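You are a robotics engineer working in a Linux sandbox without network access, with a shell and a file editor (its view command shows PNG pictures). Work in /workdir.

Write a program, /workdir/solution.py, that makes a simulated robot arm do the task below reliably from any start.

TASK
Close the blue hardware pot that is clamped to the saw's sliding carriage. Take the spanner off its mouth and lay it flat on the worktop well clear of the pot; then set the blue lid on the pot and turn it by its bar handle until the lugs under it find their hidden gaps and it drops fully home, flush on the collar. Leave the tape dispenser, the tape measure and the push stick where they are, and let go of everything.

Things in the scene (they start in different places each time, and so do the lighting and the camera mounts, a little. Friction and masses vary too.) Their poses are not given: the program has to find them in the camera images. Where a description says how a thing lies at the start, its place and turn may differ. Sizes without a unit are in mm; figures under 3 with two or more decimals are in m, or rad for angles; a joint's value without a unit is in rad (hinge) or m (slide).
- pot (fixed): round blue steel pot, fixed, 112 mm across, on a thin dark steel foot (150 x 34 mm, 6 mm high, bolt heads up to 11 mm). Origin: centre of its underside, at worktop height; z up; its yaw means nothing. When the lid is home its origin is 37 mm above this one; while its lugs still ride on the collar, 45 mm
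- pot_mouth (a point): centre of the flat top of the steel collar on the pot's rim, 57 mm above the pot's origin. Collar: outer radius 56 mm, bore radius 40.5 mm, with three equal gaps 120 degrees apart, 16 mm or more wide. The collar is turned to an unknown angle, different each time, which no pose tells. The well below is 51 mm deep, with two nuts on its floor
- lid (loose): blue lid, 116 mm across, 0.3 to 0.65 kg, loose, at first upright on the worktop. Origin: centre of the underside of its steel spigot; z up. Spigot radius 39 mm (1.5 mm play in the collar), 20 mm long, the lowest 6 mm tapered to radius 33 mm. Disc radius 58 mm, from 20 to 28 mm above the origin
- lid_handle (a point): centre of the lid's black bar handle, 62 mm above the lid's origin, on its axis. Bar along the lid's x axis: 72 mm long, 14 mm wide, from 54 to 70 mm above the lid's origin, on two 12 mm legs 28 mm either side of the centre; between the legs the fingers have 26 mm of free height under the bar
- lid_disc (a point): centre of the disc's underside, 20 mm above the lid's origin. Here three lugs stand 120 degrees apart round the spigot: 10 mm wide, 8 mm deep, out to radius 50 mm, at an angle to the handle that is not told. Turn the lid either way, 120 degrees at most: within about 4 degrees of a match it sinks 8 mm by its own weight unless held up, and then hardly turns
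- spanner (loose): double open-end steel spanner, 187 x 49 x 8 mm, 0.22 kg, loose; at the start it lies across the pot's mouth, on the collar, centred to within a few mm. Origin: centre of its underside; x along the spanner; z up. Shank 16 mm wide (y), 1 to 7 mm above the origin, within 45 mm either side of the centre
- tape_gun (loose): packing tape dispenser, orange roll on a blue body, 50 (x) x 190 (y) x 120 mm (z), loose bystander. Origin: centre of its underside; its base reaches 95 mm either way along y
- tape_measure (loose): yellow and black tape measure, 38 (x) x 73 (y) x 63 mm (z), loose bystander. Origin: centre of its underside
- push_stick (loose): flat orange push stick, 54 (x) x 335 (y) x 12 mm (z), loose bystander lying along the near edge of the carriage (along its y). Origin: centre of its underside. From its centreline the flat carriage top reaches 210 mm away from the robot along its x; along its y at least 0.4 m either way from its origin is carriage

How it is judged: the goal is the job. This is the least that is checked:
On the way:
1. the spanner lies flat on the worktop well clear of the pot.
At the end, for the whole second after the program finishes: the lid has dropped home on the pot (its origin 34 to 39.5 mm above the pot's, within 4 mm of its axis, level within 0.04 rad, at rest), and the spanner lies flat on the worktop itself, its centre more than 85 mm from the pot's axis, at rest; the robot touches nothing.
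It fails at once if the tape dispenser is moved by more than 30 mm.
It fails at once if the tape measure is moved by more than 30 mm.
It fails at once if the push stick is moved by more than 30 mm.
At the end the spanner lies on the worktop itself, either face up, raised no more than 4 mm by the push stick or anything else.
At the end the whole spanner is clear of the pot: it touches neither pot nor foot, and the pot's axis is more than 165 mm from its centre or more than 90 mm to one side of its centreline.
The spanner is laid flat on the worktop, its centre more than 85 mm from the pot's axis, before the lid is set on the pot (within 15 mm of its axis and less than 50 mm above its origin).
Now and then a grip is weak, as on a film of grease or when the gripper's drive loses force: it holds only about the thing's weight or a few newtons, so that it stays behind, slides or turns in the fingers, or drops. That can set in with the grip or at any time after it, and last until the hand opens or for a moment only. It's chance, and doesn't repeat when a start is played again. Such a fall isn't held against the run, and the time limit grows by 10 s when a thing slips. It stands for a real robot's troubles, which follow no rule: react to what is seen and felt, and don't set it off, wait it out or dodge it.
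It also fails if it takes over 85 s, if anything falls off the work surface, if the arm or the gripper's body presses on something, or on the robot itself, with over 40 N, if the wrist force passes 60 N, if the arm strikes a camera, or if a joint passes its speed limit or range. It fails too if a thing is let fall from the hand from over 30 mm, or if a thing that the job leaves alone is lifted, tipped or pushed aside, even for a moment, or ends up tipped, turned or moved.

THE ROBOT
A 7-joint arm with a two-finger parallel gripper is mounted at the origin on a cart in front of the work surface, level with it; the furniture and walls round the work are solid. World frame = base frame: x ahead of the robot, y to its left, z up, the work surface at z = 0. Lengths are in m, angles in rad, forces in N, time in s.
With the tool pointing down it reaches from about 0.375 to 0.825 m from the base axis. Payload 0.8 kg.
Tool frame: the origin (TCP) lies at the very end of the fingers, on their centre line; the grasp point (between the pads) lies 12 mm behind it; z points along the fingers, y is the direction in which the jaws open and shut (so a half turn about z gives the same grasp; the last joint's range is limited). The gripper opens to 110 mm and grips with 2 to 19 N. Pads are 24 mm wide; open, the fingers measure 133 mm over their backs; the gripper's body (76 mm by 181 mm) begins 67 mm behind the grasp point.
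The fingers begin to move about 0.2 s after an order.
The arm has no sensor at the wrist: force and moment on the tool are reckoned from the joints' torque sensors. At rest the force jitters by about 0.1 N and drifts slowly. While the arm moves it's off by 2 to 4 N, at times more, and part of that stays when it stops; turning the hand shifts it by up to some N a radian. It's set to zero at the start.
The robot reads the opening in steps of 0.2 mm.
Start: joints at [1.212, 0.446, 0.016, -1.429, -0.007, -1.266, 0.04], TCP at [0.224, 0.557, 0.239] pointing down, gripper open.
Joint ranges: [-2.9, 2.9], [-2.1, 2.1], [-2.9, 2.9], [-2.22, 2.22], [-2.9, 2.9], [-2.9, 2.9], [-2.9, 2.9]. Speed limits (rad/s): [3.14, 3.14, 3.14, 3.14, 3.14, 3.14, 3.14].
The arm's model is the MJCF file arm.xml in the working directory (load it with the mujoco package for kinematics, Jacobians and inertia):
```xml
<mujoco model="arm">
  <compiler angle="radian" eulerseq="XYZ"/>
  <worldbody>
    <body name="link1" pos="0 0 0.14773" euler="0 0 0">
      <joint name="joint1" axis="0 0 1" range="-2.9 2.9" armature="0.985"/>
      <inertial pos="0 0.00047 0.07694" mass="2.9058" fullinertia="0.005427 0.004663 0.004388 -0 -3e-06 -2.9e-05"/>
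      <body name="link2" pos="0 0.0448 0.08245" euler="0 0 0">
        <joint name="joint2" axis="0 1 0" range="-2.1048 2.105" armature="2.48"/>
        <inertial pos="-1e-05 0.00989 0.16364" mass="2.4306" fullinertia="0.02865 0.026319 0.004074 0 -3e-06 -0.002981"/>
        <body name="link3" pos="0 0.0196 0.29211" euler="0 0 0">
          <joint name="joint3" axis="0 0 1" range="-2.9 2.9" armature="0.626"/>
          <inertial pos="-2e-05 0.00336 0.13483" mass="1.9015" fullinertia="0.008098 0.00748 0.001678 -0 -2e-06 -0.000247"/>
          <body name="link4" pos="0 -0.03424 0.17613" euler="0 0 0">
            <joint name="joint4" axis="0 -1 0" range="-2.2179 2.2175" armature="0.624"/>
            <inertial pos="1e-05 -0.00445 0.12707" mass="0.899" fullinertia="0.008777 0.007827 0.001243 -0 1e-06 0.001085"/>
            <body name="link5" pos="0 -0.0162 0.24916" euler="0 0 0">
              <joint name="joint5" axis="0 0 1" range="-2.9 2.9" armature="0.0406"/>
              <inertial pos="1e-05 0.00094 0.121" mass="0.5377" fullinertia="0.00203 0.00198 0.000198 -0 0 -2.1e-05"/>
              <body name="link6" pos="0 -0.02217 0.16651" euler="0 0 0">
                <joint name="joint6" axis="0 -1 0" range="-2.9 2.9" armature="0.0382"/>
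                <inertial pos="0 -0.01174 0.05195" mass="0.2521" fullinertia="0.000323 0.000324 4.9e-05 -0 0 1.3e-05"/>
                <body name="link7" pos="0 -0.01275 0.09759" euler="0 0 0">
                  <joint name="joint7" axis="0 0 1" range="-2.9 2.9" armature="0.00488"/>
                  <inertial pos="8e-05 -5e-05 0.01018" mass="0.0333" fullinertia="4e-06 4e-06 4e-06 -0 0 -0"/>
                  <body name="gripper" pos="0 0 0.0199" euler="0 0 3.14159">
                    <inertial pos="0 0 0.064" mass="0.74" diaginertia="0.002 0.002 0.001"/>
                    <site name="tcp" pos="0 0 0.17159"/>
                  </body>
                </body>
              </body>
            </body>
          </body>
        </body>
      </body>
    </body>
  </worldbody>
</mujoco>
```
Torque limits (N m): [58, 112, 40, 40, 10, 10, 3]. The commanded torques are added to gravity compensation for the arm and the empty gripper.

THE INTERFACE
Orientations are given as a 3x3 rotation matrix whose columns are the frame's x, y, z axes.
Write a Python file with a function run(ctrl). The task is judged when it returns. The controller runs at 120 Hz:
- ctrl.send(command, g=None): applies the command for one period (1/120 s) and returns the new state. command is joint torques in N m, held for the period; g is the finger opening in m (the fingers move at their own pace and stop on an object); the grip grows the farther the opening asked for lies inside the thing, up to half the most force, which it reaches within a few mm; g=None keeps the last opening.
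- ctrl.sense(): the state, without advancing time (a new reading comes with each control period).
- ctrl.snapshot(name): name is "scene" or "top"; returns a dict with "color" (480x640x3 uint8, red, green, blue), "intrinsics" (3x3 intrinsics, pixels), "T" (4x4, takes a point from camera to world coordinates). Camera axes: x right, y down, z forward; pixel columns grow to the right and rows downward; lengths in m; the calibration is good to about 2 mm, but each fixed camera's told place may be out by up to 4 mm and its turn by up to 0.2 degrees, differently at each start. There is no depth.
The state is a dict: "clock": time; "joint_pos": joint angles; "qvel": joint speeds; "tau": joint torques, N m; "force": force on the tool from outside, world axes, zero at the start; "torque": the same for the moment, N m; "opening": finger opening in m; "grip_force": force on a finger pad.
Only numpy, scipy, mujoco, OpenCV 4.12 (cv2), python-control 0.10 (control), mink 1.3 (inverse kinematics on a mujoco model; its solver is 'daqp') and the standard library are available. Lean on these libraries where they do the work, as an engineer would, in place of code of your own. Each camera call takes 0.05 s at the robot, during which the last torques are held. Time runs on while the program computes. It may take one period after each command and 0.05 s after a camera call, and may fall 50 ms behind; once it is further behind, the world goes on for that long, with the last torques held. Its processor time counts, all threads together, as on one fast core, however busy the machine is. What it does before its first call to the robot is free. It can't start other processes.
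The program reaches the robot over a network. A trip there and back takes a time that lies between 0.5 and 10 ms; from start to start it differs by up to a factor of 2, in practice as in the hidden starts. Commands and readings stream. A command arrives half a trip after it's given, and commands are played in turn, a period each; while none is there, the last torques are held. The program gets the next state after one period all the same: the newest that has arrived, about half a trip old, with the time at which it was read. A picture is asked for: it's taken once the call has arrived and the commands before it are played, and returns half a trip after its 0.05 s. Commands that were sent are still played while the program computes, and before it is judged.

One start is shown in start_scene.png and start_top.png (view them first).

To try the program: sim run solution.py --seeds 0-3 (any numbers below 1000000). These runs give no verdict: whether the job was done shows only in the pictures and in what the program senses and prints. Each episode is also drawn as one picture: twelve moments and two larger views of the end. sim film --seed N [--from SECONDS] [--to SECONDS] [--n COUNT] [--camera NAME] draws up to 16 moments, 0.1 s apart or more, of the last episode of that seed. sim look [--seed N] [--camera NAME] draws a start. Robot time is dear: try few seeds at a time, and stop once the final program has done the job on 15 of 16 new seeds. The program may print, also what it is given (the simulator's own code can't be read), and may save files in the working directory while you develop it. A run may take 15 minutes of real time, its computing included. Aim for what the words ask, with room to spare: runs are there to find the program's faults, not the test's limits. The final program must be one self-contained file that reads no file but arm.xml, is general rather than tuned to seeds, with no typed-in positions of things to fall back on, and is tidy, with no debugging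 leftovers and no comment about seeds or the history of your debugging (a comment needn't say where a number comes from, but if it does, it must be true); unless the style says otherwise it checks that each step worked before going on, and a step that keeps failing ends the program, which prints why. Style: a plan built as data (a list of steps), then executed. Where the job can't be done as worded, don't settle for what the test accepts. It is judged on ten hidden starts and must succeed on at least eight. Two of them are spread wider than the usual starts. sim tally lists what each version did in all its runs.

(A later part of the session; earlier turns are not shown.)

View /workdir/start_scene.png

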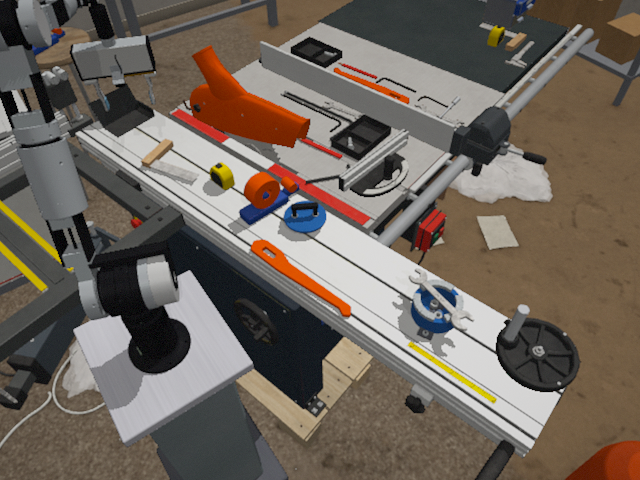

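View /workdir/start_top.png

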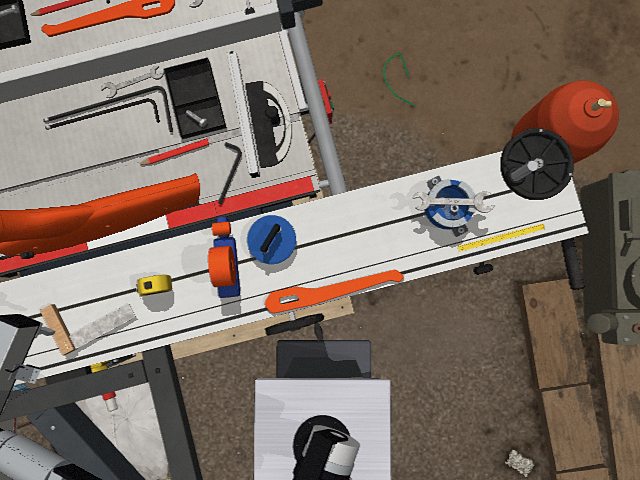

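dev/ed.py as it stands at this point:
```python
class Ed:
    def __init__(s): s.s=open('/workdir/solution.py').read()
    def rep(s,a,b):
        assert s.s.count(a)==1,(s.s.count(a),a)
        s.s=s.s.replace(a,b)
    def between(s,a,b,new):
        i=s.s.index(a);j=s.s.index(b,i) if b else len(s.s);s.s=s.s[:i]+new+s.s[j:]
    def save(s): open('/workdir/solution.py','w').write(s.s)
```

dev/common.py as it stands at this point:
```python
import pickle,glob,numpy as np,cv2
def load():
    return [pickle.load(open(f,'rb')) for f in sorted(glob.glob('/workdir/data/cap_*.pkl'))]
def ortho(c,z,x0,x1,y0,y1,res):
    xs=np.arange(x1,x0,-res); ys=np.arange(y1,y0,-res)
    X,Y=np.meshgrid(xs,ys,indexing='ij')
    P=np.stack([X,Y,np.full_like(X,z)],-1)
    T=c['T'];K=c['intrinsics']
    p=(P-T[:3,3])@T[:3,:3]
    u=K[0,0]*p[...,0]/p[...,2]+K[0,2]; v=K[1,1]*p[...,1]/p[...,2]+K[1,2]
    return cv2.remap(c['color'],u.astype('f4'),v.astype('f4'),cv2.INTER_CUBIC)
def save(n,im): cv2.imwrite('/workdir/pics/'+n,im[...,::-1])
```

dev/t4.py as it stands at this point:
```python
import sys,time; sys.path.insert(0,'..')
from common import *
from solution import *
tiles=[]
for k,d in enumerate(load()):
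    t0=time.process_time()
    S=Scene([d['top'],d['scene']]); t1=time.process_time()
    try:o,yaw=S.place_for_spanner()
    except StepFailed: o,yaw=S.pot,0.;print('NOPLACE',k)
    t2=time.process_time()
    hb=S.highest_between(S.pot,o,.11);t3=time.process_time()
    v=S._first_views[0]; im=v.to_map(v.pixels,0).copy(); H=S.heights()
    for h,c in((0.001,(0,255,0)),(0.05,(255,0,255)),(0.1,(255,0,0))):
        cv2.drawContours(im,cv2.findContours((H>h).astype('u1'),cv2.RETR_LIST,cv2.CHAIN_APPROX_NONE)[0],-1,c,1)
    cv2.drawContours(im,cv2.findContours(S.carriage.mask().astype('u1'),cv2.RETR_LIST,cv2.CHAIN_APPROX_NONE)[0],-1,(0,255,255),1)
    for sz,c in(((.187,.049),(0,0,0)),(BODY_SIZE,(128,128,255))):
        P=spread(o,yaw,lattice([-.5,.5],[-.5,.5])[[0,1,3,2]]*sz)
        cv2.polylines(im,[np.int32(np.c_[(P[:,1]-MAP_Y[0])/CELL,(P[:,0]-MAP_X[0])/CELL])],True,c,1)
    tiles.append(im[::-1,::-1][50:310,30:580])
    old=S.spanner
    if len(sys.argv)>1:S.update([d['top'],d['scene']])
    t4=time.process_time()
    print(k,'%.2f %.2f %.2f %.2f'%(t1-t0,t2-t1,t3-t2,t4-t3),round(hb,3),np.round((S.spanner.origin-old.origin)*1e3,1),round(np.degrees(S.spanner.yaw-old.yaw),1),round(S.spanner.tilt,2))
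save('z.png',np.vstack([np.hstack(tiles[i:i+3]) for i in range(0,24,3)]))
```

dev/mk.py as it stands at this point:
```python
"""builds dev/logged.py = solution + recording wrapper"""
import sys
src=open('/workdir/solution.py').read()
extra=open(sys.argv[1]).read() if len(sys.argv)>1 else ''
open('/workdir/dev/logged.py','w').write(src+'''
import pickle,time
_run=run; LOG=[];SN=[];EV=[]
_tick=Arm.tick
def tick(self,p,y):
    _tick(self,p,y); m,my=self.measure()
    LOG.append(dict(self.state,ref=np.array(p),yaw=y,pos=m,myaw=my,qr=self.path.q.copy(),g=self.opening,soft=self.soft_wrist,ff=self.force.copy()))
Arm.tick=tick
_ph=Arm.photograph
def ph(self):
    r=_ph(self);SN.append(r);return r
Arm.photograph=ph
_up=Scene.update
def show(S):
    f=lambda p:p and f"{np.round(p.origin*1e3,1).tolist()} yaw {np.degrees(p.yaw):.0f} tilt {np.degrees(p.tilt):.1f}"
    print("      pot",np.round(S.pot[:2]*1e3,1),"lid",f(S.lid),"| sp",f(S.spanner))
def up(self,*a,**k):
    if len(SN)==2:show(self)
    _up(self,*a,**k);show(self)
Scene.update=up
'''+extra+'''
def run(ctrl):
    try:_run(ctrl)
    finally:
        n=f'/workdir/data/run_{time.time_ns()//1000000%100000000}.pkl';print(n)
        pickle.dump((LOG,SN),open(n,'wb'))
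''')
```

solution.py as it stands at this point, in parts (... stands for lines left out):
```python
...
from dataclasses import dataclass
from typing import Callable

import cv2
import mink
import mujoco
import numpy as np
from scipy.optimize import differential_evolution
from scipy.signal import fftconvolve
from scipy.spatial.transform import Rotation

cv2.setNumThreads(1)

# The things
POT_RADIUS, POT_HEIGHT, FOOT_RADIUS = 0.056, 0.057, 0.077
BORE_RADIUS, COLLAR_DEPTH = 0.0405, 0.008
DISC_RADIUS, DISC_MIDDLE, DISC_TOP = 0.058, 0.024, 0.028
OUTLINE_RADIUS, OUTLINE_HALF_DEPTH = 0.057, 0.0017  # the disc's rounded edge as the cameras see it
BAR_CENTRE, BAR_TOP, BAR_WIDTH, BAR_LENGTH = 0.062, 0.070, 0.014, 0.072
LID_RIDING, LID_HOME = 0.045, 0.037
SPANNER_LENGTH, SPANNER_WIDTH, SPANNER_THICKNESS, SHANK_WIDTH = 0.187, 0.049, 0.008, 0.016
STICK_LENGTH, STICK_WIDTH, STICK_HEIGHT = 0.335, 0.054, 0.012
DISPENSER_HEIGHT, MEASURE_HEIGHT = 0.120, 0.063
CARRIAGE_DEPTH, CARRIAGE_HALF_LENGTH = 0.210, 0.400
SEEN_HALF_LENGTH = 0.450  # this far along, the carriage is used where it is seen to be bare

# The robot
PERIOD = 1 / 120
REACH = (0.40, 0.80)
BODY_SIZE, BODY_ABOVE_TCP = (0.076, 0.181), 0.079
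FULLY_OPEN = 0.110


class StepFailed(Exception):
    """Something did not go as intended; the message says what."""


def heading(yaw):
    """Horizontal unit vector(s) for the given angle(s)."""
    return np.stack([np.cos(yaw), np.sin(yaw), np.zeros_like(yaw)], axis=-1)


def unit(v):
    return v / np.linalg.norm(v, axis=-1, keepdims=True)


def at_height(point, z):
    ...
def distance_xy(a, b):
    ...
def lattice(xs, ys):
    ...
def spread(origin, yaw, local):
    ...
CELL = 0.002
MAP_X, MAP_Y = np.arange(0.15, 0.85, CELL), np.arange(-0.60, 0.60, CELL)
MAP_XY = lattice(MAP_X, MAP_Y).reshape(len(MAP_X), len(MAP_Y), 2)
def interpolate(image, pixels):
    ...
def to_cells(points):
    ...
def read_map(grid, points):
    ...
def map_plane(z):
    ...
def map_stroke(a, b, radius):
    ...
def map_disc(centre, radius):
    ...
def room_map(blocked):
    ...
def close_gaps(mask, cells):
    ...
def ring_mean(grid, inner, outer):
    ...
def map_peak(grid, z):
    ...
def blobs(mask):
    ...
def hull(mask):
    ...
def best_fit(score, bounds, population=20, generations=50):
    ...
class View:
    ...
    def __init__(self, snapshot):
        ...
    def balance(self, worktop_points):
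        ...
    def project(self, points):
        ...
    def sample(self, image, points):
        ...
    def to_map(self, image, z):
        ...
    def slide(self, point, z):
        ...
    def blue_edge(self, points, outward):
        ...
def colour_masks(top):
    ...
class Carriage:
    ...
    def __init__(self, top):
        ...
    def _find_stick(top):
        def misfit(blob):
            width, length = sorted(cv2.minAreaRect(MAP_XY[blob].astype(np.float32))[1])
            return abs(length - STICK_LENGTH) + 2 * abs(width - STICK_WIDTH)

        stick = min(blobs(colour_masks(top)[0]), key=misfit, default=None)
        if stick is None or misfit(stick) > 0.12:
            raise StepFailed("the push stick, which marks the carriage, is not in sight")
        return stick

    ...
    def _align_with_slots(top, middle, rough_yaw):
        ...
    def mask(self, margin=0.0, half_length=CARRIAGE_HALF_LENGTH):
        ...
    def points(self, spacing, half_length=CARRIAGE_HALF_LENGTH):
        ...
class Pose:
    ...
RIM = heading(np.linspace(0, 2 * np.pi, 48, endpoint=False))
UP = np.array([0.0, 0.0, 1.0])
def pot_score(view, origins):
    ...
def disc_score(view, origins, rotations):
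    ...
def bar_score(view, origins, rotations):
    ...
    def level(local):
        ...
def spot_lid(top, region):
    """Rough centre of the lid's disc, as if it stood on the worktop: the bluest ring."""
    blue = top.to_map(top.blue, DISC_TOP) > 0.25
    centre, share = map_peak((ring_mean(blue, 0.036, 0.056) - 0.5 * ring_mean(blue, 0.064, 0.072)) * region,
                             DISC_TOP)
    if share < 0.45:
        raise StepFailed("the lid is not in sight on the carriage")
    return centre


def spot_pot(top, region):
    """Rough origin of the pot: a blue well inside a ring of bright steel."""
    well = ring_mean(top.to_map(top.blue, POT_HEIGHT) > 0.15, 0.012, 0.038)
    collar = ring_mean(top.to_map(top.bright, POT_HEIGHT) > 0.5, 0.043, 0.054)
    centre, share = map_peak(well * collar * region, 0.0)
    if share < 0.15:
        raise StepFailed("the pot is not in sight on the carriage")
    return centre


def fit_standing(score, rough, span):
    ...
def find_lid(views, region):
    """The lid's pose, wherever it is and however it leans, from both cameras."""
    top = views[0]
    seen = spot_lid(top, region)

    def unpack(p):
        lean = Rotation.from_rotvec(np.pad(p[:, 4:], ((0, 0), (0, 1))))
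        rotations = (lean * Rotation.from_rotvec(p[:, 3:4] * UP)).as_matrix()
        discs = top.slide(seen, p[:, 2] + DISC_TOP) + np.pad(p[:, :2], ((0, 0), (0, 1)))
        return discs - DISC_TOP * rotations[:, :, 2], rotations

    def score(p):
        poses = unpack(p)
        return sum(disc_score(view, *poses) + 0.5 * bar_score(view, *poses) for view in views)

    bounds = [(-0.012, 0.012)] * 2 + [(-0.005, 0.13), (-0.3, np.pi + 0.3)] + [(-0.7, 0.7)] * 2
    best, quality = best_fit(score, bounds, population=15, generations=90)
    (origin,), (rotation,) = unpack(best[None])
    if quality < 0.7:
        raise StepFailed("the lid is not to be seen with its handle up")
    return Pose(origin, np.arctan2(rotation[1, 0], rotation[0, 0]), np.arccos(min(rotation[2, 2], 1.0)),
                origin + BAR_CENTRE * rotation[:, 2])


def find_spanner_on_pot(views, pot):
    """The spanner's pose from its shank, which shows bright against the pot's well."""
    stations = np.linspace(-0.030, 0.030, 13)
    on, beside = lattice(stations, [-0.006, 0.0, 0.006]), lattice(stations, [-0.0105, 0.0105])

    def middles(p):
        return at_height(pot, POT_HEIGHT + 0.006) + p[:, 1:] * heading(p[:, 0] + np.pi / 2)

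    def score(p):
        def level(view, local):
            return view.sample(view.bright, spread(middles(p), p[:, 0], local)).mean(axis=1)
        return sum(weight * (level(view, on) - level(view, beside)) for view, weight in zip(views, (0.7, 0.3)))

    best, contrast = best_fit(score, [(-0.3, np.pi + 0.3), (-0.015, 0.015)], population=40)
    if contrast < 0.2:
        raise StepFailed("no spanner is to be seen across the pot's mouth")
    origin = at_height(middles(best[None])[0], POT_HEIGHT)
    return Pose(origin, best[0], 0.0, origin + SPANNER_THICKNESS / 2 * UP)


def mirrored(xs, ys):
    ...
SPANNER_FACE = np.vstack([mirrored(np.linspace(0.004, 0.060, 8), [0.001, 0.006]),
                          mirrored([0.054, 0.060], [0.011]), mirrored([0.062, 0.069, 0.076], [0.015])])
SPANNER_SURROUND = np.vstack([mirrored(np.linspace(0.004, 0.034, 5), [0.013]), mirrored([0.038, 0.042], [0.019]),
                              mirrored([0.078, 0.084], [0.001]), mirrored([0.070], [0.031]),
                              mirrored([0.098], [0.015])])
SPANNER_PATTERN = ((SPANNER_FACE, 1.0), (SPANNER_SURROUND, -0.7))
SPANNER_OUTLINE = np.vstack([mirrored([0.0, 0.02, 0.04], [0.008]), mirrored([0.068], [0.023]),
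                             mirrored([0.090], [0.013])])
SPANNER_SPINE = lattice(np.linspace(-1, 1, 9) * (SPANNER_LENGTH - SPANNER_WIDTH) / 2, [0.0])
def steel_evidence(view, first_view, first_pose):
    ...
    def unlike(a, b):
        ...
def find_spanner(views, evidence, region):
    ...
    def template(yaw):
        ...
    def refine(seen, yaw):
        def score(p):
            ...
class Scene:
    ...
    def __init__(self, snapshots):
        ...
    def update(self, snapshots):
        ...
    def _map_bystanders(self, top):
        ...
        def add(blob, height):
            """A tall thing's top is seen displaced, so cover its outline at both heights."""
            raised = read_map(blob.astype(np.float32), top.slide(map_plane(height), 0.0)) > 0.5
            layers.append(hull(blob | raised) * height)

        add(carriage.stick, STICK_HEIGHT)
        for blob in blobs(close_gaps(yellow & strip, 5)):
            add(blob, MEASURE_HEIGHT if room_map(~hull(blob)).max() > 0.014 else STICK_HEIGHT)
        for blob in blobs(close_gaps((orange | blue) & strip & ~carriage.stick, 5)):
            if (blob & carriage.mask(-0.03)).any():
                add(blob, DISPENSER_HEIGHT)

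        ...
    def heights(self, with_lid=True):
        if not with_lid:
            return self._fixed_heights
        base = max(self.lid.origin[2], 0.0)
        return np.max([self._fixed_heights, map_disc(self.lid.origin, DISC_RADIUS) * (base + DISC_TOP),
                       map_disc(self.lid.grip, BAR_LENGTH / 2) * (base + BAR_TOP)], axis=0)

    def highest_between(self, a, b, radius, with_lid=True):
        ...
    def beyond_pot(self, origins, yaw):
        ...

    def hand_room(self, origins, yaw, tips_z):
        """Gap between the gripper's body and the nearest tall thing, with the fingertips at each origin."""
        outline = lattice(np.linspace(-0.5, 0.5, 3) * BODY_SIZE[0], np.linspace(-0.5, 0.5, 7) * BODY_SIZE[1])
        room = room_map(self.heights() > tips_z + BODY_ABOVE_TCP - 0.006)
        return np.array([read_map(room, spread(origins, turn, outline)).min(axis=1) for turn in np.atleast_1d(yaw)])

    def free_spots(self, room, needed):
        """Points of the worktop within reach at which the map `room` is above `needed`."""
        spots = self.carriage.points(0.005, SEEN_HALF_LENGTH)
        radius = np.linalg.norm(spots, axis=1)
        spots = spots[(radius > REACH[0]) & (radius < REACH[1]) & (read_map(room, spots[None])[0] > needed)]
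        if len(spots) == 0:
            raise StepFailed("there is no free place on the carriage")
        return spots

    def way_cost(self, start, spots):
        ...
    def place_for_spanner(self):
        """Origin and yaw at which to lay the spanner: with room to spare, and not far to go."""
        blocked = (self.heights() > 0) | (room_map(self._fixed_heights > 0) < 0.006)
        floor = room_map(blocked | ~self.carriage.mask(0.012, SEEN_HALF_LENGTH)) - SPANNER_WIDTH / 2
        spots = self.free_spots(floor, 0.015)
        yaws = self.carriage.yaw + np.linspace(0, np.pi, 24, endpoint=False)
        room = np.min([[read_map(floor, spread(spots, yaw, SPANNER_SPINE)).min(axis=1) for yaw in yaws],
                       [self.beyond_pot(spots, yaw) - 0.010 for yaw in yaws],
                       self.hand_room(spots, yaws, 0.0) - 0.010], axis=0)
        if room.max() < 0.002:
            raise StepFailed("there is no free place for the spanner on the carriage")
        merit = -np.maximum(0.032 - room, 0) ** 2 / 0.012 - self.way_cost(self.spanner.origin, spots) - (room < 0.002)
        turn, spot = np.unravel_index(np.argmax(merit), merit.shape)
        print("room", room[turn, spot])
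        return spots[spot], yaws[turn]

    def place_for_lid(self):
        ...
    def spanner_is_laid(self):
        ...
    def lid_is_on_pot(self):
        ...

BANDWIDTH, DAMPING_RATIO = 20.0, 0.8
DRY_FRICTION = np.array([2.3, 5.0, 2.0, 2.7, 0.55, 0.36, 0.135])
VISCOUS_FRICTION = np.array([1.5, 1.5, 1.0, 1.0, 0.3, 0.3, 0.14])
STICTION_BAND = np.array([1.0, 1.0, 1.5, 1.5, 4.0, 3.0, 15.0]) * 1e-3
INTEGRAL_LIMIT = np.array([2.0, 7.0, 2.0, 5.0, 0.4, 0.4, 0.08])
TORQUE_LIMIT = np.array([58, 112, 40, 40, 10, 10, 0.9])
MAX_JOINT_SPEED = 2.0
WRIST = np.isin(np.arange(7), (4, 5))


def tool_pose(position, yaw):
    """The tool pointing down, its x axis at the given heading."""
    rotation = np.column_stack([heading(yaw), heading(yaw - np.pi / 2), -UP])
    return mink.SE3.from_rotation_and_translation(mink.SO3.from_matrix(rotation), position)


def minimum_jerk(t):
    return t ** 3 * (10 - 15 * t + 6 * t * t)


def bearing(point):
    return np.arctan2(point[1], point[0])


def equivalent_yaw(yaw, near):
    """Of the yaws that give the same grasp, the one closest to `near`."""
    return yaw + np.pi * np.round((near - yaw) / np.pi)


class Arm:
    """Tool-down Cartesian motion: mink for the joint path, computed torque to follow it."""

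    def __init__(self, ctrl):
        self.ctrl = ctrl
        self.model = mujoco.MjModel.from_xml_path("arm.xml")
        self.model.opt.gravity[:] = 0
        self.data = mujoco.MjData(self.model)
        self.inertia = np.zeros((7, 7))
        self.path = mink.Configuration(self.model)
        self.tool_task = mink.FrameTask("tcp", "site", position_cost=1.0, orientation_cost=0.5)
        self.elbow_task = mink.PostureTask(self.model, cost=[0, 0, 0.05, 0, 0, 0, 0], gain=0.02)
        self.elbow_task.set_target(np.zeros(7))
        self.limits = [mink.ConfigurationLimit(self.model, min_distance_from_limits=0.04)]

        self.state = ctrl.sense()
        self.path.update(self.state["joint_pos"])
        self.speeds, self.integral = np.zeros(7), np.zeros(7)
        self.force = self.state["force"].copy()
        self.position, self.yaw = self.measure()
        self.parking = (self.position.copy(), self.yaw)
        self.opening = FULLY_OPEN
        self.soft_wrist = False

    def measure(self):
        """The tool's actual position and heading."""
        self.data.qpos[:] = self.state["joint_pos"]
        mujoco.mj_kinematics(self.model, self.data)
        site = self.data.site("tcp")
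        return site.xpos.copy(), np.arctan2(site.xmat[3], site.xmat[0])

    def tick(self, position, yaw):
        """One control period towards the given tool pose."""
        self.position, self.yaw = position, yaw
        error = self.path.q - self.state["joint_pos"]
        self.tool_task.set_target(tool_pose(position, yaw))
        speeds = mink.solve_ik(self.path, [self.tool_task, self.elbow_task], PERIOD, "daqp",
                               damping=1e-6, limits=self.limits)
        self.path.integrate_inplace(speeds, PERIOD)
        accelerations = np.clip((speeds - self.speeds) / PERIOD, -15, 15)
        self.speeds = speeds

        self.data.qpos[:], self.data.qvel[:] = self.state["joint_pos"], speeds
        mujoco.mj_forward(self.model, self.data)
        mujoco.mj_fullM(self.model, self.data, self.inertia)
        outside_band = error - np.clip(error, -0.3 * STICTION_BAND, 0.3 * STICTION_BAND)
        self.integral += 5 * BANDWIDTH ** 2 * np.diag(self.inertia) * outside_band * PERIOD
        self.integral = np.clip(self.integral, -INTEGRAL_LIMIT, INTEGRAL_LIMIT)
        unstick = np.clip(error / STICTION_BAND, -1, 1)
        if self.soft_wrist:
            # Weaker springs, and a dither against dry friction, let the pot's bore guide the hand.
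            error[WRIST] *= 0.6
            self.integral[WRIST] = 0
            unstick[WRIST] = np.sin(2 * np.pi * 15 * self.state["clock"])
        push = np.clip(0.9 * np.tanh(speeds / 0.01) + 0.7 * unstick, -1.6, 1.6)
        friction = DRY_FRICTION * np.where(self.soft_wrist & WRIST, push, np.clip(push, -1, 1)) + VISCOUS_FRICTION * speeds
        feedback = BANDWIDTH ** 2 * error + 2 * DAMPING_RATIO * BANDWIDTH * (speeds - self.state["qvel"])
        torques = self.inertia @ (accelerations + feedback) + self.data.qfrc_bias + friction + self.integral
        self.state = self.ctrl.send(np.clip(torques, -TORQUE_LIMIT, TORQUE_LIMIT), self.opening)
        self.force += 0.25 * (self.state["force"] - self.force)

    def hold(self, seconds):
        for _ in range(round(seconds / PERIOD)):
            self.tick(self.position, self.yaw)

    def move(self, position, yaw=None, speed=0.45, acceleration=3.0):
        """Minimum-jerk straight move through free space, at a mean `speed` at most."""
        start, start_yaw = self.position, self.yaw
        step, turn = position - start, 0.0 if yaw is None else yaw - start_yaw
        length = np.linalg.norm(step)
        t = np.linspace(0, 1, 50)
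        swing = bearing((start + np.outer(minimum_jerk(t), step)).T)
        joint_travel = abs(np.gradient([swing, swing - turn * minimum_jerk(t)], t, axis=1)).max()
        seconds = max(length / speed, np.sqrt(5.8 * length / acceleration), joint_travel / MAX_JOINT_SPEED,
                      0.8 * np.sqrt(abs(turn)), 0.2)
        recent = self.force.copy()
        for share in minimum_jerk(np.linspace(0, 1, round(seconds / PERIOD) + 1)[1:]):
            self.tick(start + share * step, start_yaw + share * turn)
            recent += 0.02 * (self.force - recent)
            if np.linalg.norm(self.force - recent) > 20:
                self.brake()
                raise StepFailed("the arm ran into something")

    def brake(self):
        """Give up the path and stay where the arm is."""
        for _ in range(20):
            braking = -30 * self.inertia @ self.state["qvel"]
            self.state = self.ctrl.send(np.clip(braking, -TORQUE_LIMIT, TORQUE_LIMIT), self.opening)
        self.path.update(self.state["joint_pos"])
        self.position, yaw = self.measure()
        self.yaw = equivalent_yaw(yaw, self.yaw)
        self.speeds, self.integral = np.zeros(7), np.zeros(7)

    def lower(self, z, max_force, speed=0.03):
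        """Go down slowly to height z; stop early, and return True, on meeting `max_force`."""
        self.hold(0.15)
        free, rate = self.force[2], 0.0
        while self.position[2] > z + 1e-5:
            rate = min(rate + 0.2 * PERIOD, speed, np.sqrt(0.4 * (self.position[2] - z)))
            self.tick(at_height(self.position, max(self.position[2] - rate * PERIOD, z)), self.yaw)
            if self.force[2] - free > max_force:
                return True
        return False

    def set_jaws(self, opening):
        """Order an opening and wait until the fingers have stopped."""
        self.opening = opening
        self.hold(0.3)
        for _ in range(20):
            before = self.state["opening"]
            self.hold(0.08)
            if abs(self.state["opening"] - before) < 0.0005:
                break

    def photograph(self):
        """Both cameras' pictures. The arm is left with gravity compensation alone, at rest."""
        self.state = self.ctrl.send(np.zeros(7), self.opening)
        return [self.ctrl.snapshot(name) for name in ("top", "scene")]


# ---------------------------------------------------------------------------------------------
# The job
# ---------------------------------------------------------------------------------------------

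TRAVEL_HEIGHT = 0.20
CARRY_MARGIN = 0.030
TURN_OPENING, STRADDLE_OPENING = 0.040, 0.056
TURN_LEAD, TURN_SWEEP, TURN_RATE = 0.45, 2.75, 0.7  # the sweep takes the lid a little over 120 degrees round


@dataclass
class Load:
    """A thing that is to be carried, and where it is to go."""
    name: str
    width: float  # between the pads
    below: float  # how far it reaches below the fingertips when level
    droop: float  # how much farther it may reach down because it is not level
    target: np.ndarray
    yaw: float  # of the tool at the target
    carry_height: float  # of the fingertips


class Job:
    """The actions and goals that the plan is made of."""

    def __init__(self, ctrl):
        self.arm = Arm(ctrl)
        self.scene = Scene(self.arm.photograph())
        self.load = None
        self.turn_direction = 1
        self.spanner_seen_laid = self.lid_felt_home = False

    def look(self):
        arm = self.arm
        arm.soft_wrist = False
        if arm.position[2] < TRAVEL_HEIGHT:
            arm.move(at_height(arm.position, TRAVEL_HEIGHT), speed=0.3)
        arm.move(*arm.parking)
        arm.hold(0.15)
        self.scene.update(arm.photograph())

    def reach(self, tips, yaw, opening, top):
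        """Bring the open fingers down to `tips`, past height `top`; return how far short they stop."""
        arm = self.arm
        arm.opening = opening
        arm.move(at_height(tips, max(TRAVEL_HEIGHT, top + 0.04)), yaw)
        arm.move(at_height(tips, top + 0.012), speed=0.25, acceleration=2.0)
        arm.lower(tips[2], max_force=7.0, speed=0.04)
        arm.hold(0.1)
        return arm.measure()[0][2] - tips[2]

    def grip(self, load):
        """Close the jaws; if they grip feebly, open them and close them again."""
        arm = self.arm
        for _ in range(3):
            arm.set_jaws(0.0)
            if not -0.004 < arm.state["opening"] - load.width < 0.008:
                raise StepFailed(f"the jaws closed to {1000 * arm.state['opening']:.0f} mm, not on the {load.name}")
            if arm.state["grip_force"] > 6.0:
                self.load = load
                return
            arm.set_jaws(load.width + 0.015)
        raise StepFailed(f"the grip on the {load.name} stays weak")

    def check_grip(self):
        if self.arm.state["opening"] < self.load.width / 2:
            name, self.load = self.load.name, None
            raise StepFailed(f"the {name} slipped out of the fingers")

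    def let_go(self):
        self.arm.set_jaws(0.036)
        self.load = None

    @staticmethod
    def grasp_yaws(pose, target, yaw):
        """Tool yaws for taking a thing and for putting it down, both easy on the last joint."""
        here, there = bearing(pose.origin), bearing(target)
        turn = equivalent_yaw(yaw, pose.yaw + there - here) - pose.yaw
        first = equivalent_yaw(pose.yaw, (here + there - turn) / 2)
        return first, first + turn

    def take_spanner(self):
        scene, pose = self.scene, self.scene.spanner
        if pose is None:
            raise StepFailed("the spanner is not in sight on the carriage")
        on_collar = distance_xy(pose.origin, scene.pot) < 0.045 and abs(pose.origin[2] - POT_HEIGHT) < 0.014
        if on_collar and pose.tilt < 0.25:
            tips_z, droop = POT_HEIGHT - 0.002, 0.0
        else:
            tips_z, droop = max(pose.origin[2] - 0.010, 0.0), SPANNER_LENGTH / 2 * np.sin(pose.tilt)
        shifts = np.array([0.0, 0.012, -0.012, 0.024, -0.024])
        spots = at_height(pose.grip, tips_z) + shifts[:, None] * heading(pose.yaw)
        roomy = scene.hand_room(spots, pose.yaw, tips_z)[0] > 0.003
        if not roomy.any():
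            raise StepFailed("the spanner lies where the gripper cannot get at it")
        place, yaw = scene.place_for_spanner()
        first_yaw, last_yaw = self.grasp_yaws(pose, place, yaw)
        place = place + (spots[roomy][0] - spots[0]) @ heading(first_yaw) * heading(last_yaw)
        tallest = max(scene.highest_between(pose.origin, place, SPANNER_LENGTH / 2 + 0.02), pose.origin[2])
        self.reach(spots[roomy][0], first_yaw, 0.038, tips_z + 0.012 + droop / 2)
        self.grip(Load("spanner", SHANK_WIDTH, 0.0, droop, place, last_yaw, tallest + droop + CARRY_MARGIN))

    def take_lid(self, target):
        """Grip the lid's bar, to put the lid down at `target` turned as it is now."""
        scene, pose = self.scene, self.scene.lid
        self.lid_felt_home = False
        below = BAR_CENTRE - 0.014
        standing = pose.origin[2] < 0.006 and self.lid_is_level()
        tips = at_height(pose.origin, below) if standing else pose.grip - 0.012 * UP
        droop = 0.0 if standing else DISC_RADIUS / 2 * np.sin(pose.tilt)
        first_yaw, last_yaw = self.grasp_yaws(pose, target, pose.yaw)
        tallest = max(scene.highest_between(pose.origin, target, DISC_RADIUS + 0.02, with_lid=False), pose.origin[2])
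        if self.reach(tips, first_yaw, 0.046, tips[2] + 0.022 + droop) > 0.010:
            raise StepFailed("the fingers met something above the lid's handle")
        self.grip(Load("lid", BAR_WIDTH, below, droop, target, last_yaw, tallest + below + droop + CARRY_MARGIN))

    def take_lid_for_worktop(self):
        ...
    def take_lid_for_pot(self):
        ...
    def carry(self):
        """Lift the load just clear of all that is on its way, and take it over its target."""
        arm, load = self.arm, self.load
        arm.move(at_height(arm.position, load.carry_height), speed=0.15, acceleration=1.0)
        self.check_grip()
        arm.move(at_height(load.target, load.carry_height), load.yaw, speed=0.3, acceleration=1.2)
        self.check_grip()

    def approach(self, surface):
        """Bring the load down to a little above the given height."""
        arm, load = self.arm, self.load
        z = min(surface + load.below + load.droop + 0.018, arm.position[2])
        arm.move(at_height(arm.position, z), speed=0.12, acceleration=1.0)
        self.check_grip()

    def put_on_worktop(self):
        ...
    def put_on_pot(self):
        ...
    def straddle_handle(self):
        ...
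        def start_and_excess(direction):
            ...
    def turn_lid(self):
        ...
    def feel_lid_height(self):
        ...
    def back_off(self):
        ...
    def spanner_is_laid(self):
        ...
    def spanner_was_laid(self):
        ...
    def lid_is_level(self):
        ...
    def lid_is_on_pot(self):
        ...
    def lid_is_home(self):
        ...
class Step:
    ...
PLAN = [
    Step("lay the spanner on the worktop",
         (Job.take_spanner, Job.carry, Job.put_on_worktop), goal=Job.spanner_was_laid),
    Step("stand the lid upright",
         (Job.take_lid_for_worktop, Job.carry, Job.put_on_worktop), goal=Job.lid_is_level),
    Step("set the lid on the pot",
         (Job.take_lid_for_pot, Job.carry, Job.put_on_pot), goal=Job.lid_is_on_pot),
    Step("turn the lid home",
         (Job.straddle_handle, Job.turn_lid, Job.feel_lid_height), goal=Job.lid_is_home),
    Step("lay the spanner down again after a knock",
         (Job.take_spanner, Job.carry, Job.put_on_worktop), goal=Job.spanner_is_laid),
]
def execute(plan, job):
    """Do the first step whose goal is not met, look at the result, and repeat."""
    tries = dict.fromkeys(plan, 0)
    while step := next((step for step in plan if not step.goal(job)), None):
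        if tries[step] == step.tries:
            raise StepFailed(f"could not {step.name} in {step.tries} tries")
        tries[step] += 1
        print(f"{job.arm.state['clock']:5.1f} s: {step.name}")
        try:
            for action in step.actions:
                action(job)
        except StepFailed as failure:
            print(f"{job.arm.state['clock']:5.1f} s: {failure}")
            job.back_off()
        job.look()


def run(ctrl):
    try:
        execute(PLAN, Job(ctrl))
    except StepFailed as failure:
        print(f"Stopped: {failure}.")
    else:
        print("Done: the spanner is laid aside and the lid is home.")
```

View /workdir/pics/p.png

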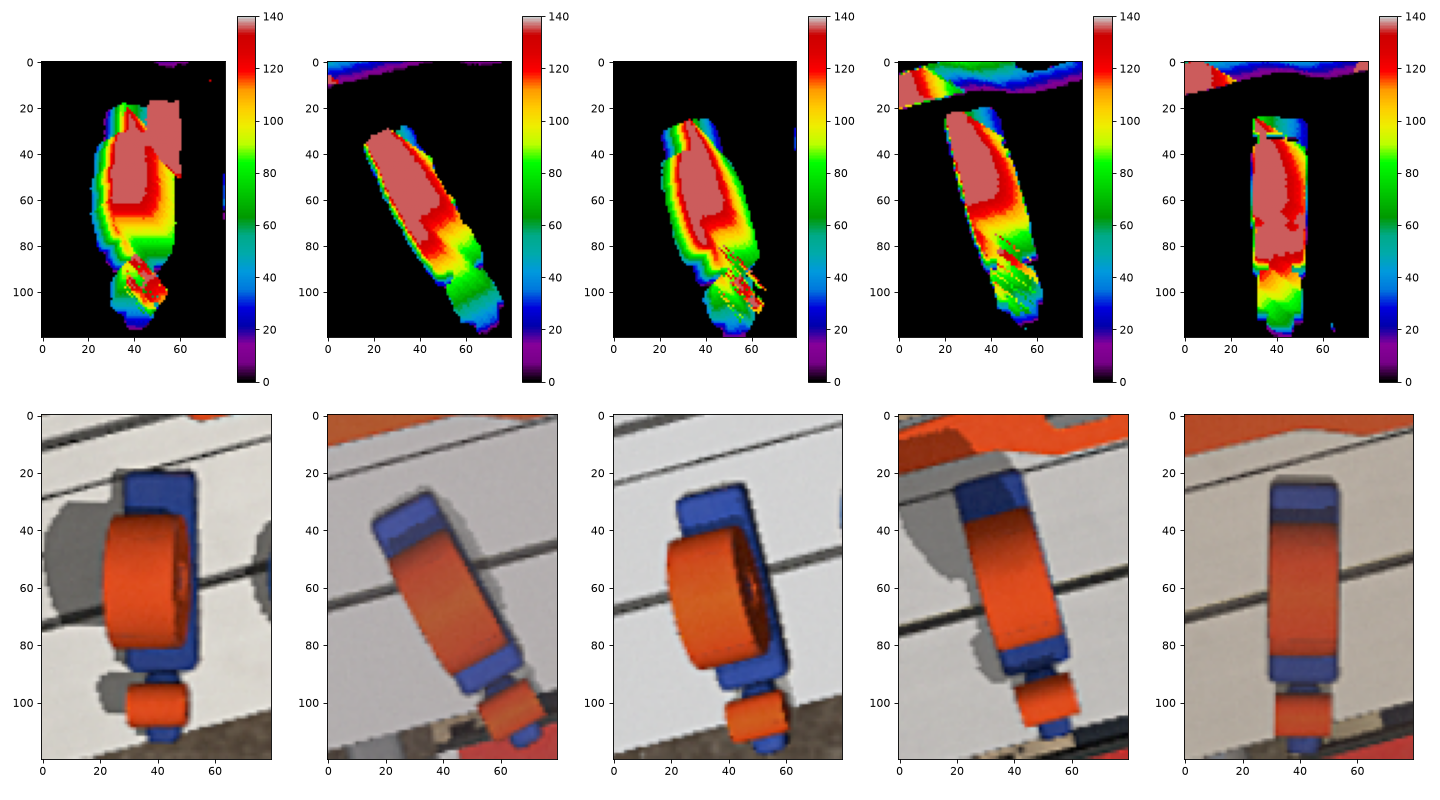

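```bash
cd /workdir/dev; python - <<'E'
from ed import Ed
e=Ed()
e.rep("DISPENSER_HEIGHT, MEASURE_HEIGHT = 0.120, 0.063","DISPENSER_HEIGHT, DISPENSER_BODY_HEIGHT, MEASURE_HEIGHT = 0.120, 0.065, 0.063")
e.rep('''                add(blob, DISPENSER_HEIGHT)
''','''                add(blob, DISPENSER_BODY_HEIGHT)
                for roll in blobs(blob & orange):
                    add(roll, DISPENSER_HEIGHT)
''')
e.rep('''        return np.max([self._fixed_heights, map_disc(self.lid.origin, DISC_RADIUS) * (base + DISC_TOP),
                       map_disc(self.lid.grip, BAR_LENGTH / 2) * (base + BAR_TOP)], axis=0)
''','''        half_bar = (BAR_LENGTH - BAR_WIDTH) / 2 * heading(self.lid.yaw)
        bar = map_stroke(self.lid.grip - half_bar, self.lid.grip + half_bar, 0.010)
        return np.max([self._fixed_heights, map_disc(self.lid.origin, DISC_RADIUS) * (base + DISC_TOP),
                       bar * (base + BAR_TOP)], axis=0)
''')
e.rep("FULLY_OPEN = 0.110","PAD_WIDTH, FINGER_THICKNESS, FULLY_OPEN = 0.024, 0.012, 0.110")
e.rep('''    def free_spots(self''','''    def grasp_for_spanner(self, tips_z):
        """Shift along the shank, yaw and opening with which the hand gets at the spanner.

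        Square on and in the middle is best; closing the jaws straightens a skew grasp.
        """
        pose = self.spanner
        shifts = np.linspace(-0.032, 0.032, 17)
        spots = pose.grip + shifts[:, None] * heading(pose.yaw)
        skews = np.linspace(-0.5, 0.5, 5)
        finger_room = room_map(self.heights() > tips_z + 0.015)
        options = []
        for skew, hand_room in zip(skews, self.hand_room(spots, pose.yaw + skews, tips_z)):
            for play in (0.011, 0.006):
                half = SHANK_WIDTH / 2 / np.cos(skew) + PAD_WIDTH / 2 * abs(np.tan(skew)) + play
                fingers = spread(spots, pose.yaw + skew, mirrored([0.0, PAD_WIDTH / 2], [half, half + FINGER_THICKNESS]))
                room = np.minimum(read_map(finger_room, fingers).min(axis=1), hand_room - 0.002)
                merit = np.minimum(room, 0.010) - 0.15 * abs(shifts) - 0.01 * abs(skew) + 0.5 * play
                options += [(merit[i], shifts[i], pose.yaw + skew, 2 * half) for i in np.flatnonzero(room > 0.001)]
        if not options:
            raise CannotGoOn("the spanner lies where the fingers cannot get at it")
        return max(options)[1:]

    def free_spots(self''')
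e.rep('''class StepFailed(Exception):
    """Something did not go as intended; the message says what."""
''','''class StepFailed(Exception):
    """An action did not go as intended, but may be tried again; the message says why."""


class CannotGoOn(Exception):
    """The job cannot be finished; the message says why."""
''')
for m in ('"the push stick, which','"the lid is not in sight','"the pot is not in sight','"the lid is not to be seen','"no spanner is to be','"there is no free place on','"there is no free place for','"the spanner is not in sight','f"could not {step'):
    e.rep("StepFailed("+m,"CannotGoOn("+m)
e.rep('''    except StepFailed as failure:
        print(f"Stopped''','''    except (StepFailed, CannotGoOn) as failure:
        print(f"Stopped''')
e.between("        shifts = np.array([0.0, 0.012","    def take_lid(",'''        shift, yaw, opening = scene.grasp_for_spanner(tips_z)
        place, place_yaw = scene.place_for_spanner()
        first_yaw, last_yaw = self.grasp_yaws(pose.origin, yaw, place, place_yaw)
        tips = at_height(pose.grip, tips_z) + shift * heading(pose.yaw)
        place = place + (tips - pose.grip) @ heading(first_yaw) * heading(last_yaw)
        droop += abs(shift)
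        tallest = max(scene.highest_between(pose.origin, place, SPANNER_LENGTH / 2 + 0.02), pose.origin[2])
        self.reach(tips, first_yaw, opening, tips_z + 0.010 + droop / 2)
        self.grip(Load("spanner", SHANK_WIDTH, 0.0, droop, place, last_yaw, tallest + droop + CARRY_MARGIN))

''')
e.between("    def grasp_yaws","    def take_spanner",'''    def grasp_yaws(source, source_yaw, target, target_yaw):
        """Tool yaws for taking a thing and for putting it down, both easy on the last joint."""
        here, there = bearing(source), bearing(target)
        turn = equivalent_yaw(target_yaw, source_yaw + there - here) - source_yaw
        first = equivalent_yaw(source_yaw, (here + there - turn) / 2)
        return first, first + turn

''')
e.rep("self.grasp_yaws(pose, target, pose.yaw)","self.grasp_yaws(pose.origin, pose.yaw, target, pose.yaw)")
e.rep('''        arm.opening = opening
        arm.move(at_height(tips, max(TRAVEL_HEIGHT, top + 0.04)), yaw)
        arm.move(at_height(tips, top + 0.012), speed=0.25, acceleration=2.0)
''','''        top = max(top, self.scene.highest_between(tips, tips, opening / 2 + 0.025))
        arm.opening = opening
        arm.move(at_height(tips, max(TRAVEL_HEIGHT, top + 0.04)), yaw)
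        arm.move(at_height(tips, top + 0.012), speed=0.3, acceleration=2.0)
''')
e.rep('"""Bring the open fingers down to `tips`, past height `top`; return how far short they stop."""','"""Bring the open fingers down to `tips`, slowly from height `top` on; return how far short they stop."""')
e.rep("def minimum_jerk(t):\n    return t ** 3 * (10 - 15 * t + 6 * t * t)\n",'''def progress(top_rate, top_acceleration):
    """Share of a move done after each period: smooth ramps, with a steady stretch between them."""
    top_rate = min(top_rate, np.sqrt(2 * top_acceleration / np.pi))
    ramp = np.pi * top_rate / (2 * top_acceleration)
    seconds = 1 / top_rate + ramp
    rates = tukey(int(np.ceil(seconds / PERIOD)) + 2, 2 * ramp / seconds)[1:]
    return np.cumsum(rates) / rates.sum()
''')
e.rep("from scipy.spatial","from scipy.signal.windows import tukey\nfrom scipy.spatial")
e.between("    def move(self","    def lower(",'''    def move(self, position, yaw=None, speed=0.7, acceleration=2.5):
        """Straight move through free space; it is given up if the tool meets anything."""
        start, start_yaw = self.position, self.yaw
        step, turn = position - start, 0.0 if yaw is None else yaw - start_yaw
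        length = max(np.linalg.norm(step), 0.01)
        shares = np.linspace(0, 1, 30)
        swing = bearing((start + np.outer(shares, step)).T)
        joint_travel = max(abs(np.gradient([swing, swing - turn * shares], shares, axis=1)).max(), 0.01)
        recent = self.force.copy()
        for share in progress(min(speed / length, MAX_JOINT_SPEED / joint_travel),
                              min(acceleration / length, MAX_JOINT_ACCELERATION / joint_travel)):
            self.tick(start + share * step, start_yaw + share * turn)
            recent += 0.02 * (self.force - recent)
            if np.linalg.norm(self.force - recent) > 20:
                self.recoil(-step / length)
                raise StepFailed("the arm ran into something")

    def recoil(self, direction):
        """Brake, give up the path, and draw back a little."""
        for _ in range(15):
            braking = -30 * self.inertia @ self.state["qvel"]
            self.state = self.ctrl.send(np.clip(braking, -TORQUE_LIMIT, TORQUE_LIMIT), self.opening)
        self.path.update(self.state["joint_pos"])
        self.speeds, self.integral = np.zeros(7), np.zeros(7)
        start, yaw = self.measure()
        for share in progress(3.0, 30.0):
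            self.tick(start + 0.008 * share * direction, equivalent_yaw(yaw, self.yaw))

''')
e.rep("MAX_JOINT_SPEED = 2.0","MAX_JOINT_SPEED, MAX_JOINT_ACCELERATION = 1.8, 7.0")
e.rep("arm.move(at_height(arm.position, TRAVEL_HEIGHT), speed=0.3)","arm.move(at_height(arm.position, TRAVEL_HEIGHT), speed=0.4)")
e.rep("load.carry_height), speed=0.15, acceleration=1.0)","load.carry_height), speed=0.2, acceleration=1.0)")
e.rep("load.yaw, speed=0.3, acceleration=1.2)","load.yaw, speed=0.25, acceleration=1.0)")
e.rep("speed=0.12, acceleration=1.0)","speed=0.15, acceleration=1.0)")
e.save()
E
cat > t10.py <<'E'
import sys,time; sys.path.insert(0,'..')
from common import *
from solution import *
for n in('19319683','19342338'):
    log,sn=pickle.load(open(f'../data/run_{n}.pkl','rb'))
    S=Scene(sn[0]);print(S.grasp_for_spanner(.055),S.spanner.yaw);S.update(sn[1])
    try:print(S.grasp_for_spanner(0.),S.spanner.yaw)
    except CannotGoOn as e:print(e)
for a in((1,3),(3,30),(.4,2),(70,250)):
    p=progress(*a);v=np.diff(p)*120;print(a,len(p)/120,v.max(),abs(np.diff(v)).max()*120)
E
python t10.py; python t4.py | paste - - | awk '{printf "%.3f/%s ",$2,$8}'
```

```text
(np.float64(0.0), np.float64(3.1600717941739007), np.float64(0.038)) 3.1600717941739007
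spanner quality 1.2873866568002612
the spanner lies where the fingers cannot get at it
(np.float64(0.0), np.float64(1.6586484389833218), np.float64(0.038)) 1.6586484389833218
spanner quality 1.382459602394444
(np.float64(0.0), np.float64(2.6815667154733034), np.float64(0.04464156649305504)) 2.9315667154733034
(1, 3) 1.5333333333333334 0.9936512139041254 2.9616743187862227
(3, 30) 0.5 2.942462337367 28.823731648524742
(0.4, 2) 2.825 0.39846509750950165 1.9828919406183587
(70, 250) 0.175 11.364747578429322 203.8292760293066
0.031/0.057 0.028/0.057 0.033/0.057 0.033/0.07 0.032/0.07 0.033/0.057 0.023/0.057 0.033/0.07 0.031/0.12 0.031/0.12 0.024/0.12 0.019/0.07 0.023/0.07 0.033/0.057 0.023/0.07 0.029/0.12 0.019/0.12 0.030/0.07 0.032/0.12 0.027/0.07 0.026/0.063 0.020/0.12 0.023/0.057 0.015/0.12
```

```bash
cd /workdir; sed -i 's/RNG.uniform(0.1,0.45) if name==.spanner. else RNG.uniform(0.3,0.85)/RNG.uniform(0.12,0.6) if name=="spanner" else RNG.uniform(0.3,0.9)/' dev/drop.py; python dev/mk.py dev/drop.py; sim run dev/logged.py --seeds 8-11 | grep -v quality
```

```text
seed 8: ran (59.26 s, 3.77 s of it while the program computed)
  peaks (forces smoothed over 0.04 s; joint_speed as a share of its limit): {'wrist_N': 7.66, 'joint_speed': 0.57}
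  printed:
      0.0 s: lay the spanner on the worktop
    room 0.03109590895473957
       TEST DROP spanner 0.36
      8.4 s: the spanner slipped out of the fingers
          pot [436.5 237.6] lid [560.0, -154.7, -0.7] yaw 25 tilt 0.6 | sp [436.5, 237.6, 57.0] yaw 95 tilt 0.0
          pot [436.5 237.6] lid [559.8, -154.8, -0.8] yaw 25 tilt 0.7 | sp [397.7, 90.4, 3.2] yaw 8 tilt 0.0
     11.3 s: lay the spanner on the worktop
    room 0.030238470062613487
          pot [436.5 237.6] lid [560.0, -154.7, -0.8] yaw 25 tilt 0.6 | sp [500.9, -261.1, -4.5] yaw 129 tilt 0.0
     24.0 s: set the lid on the pot
       TEST DROP lid 0.61
     31.9 s: the lid slipped out of the fingers
          pot [436.5 237.6] lid [564.6, 99.0, -1.1] yaw 136 tilt 2.5 | sp [500.5, -261.0, -4.0] yaw 128 tilt 0.0
     34.0 s: set the lid on the pot
          pot [436.5 237.6] lid [437.0, 239.1, 43.4] yaw 132 tilt 1.2 | sp [500.1, -260.7, -4.1] yaw 129 tilt 0.1
     45.5 s: turn the lid home
    lid height 37.0 mm True
          pot [436.5 237.6] lid [436.7, 237.6, 35.3] yaw 34 tilt 1.0 | sp [500.5, -260.8, -4.4] yaw 128 tilt 0.2
    Done: the spanner is laid aside and the lid is home.
    /workdir/data/run_19908766.pkl
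seed 9: ran (56.22 s, 3.88 s of it while the program computed)
  peaks (forces smoothed over 0.04 s; joint_speed as a share of its limit): {'wrist_N': 32.49, 'joint_speed': 0.56}
  printed:
      0.0 s: lay the spanner on the worktop
    room 0.023606423288583755
       TEST DROP spanner 0.14
      6.5 s: the spanner slipped out of the fingers
          pot [ 553.2 -178. ] lid [502.2, 56.0, 0.6] yaw 176 tilt 1.2 | sp [557.7, -182.3, 57.0] yaw 46 tilt 0.0
          pot [ 553.2 -178. ] lid [502.3, 56.0, 0.6] yaw 176 tilt 1.4 | sp [566.5, -272.7, -5.2] yaw -2 tilt 0.8
      9.6 s: lay the spanner on the worktop
    room 0.023606423288583755
     15.2 s: the jaws closed to 1 mm, not on the spanner
          pot [ 553.2 -178. ] lid [502.2, 56.1, 0.6] yaw -3 tilt 1.2 | sp [566.3, -272.8, -5.0] yaw -2 tilt 0.6
     18.6 s: lay the spanner on the worktop
    room 0.023606423288583755
     24.1 s: the jaws closed to 1 mm, not on the spanner
          pot [ 553.2 -178. ] lid [502.3, 56.1, 0.6] yaw 176 tilt 1.4 | sp [566.4, -272.8, -5.2] yaw -2 tilt 0.7
     27.4 s: lay the spanner on the worktop
    room 0.023606423288583755
     32.8 s: the jaws closed to 1 mm, not on the spanner
          pot [ 553.2 -178. ] lid [502.4, 56.0, 0.7] yaw -4 tilt 1.6 | sp [566.2, -272.7, -4.9] yaw -2 tilt 0.5
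     36.2 s: lay the spanner on the worktop
    room 0.023606423288583755
     41.8 s: the jaws closed to 1 mm, not on the spanner
          pot [ 553.2 -178. ] lid [502.3, 56.2, 0.5] yaw 177 tilt 1.3 | sp [566.3, -272.8, -4.7] yaw -2 tilt 0.6
     45.2 s: lay the spanner on the worktop
    room 0.023606423288583755
     50.7 s: the jaws closed to 1 mm, not on the spanner
          pot [ 553.2 -178. ] lid [502.3, 56.1, 0.4] yaw 177 tilt 1.1 | sp [566.3, -272.5, -5.8] yaw -3 tilt 1.6
    Stopped: could not lay the spanner on the worktop in 6 tries.
    /workdir/data/run_19896024.pkl
seed 10: ran (31.97 s, 2.5 s of it while the program computed)
  peaks (forces smoothed over 0.04 s; joint_speed as a share of its limit): {'wrist_N': 8.83, 'joint_speed': 0.53}
  printed:
      0.0 s: lay the spanner on the worktop
    room 0.019090818241238594
       TEST DROP spanner 0.51
      7.2 s: the spanner slipped out of the fingers
          pot [ 549.1 -230.6] lid [483.3, -46.7, 0.6] yaw 123 tilt 0.3 | sp [546.8, -237.1, 57.0] yaw 160 tilt 0.0
          pot [ 549.1 -230.6] lid [479.8, -46.5, 0.3] yaw 119 tilt 0.5 | sp [617.6, 29.7, -1.8] yaw 103 tilt 1.9
      9.8 s: lay the spanner on the worktop
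    room 0.020125001668930054
          pot [ 549.1 -230.6] lid [479.8, -46.5, 0.2] yaw 119 tilt 0.5 | sp [482.1, 86.1, -3.2] yaw 142 tilt 0.4
     20.8 s: set the lid on the pot
       TEST DROP lid 0.48
     27.4 s: the lid slipped out of the fingers
    Stopped: the lid is not to be seen with its handle up.
    /workdir/data/run_19798969.pkl
seed 11: ran (60.53 s, 4.08 s of it while the program computed)
  peaks (forces smoothed over 0.04 s; joint_speed as a share of its limit): {'wrist_N': 8.18, 'joint_speed': 0.56}
  printed:
      0.0 s: lay the spanner on the worktop
    room 0.03093291074037552
       TEST DROP spanner 0.2
      7.2 s: the spanner slipped out of the fingers
          pot [396.8 287.9] lid [551.9, -286.1, -1.4] yaw 124 tilt 1.5 | sp [397.7, 286.1, 57.0] yaw 27 tilt 0.0
          pot [396.8 287.9] lid [552.0, -286.4, -1.2] yaw 123 tilt 2.0 | sp [421.5, 159.0, -6.0] yaw 151 tilt 0.0
     10.1 s: set the lid on the pot
       TEST DROP lid 0.33
     18.8 s: the lid slipped out of the fingers
          pot [396.8 287.9] lid [500.6, -42.1, -1.4] yaw 111 tilt 0.4 | sp [421.2, 159.0, -6.0] yaw 151 tilt 0.0
     21.3 s: set the lid on the pot
          pot [396.8 287.9] lid [394.9, 287.9, 43.8] yaw 109 tilt 0.3 | sp [421.2, 159.9, -6.0] yaw 150 tilt 0.0
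     34.2 s: turn the lid home
    lid height 37.0 mm True
          pot [396.8 287.9] lid [396.7, 289.7, 34.9] yaw 37 tilt 0.2 | sp [415.6, 163.0, -5.7] yaw 149 tilt 0.3
     46.5 s: lay the spanner down again after a knock
    room 0.03093291074037552
          pot [396.8 287.9] lid [396.8, 289.7, 34.8] yaw 37 tilt 0.4 | sp [494.7, -118.6, -6.0] yaw 76 tilt 3.6
    Done: the spanner is laid aside and the lid is home.
    /workdir/data/run_19900485.pkl
seed 8 drawn, picture: /workdir/pics/film_42_8.png
seed 9 drawn, picture: /workdir/pics/film_42_9.png
seed 10 drawn, picture: /workdir/pics/film_42_10.png
seed 11 drawn, picture: /workdir/pics/film_42_11.png
4 run
```

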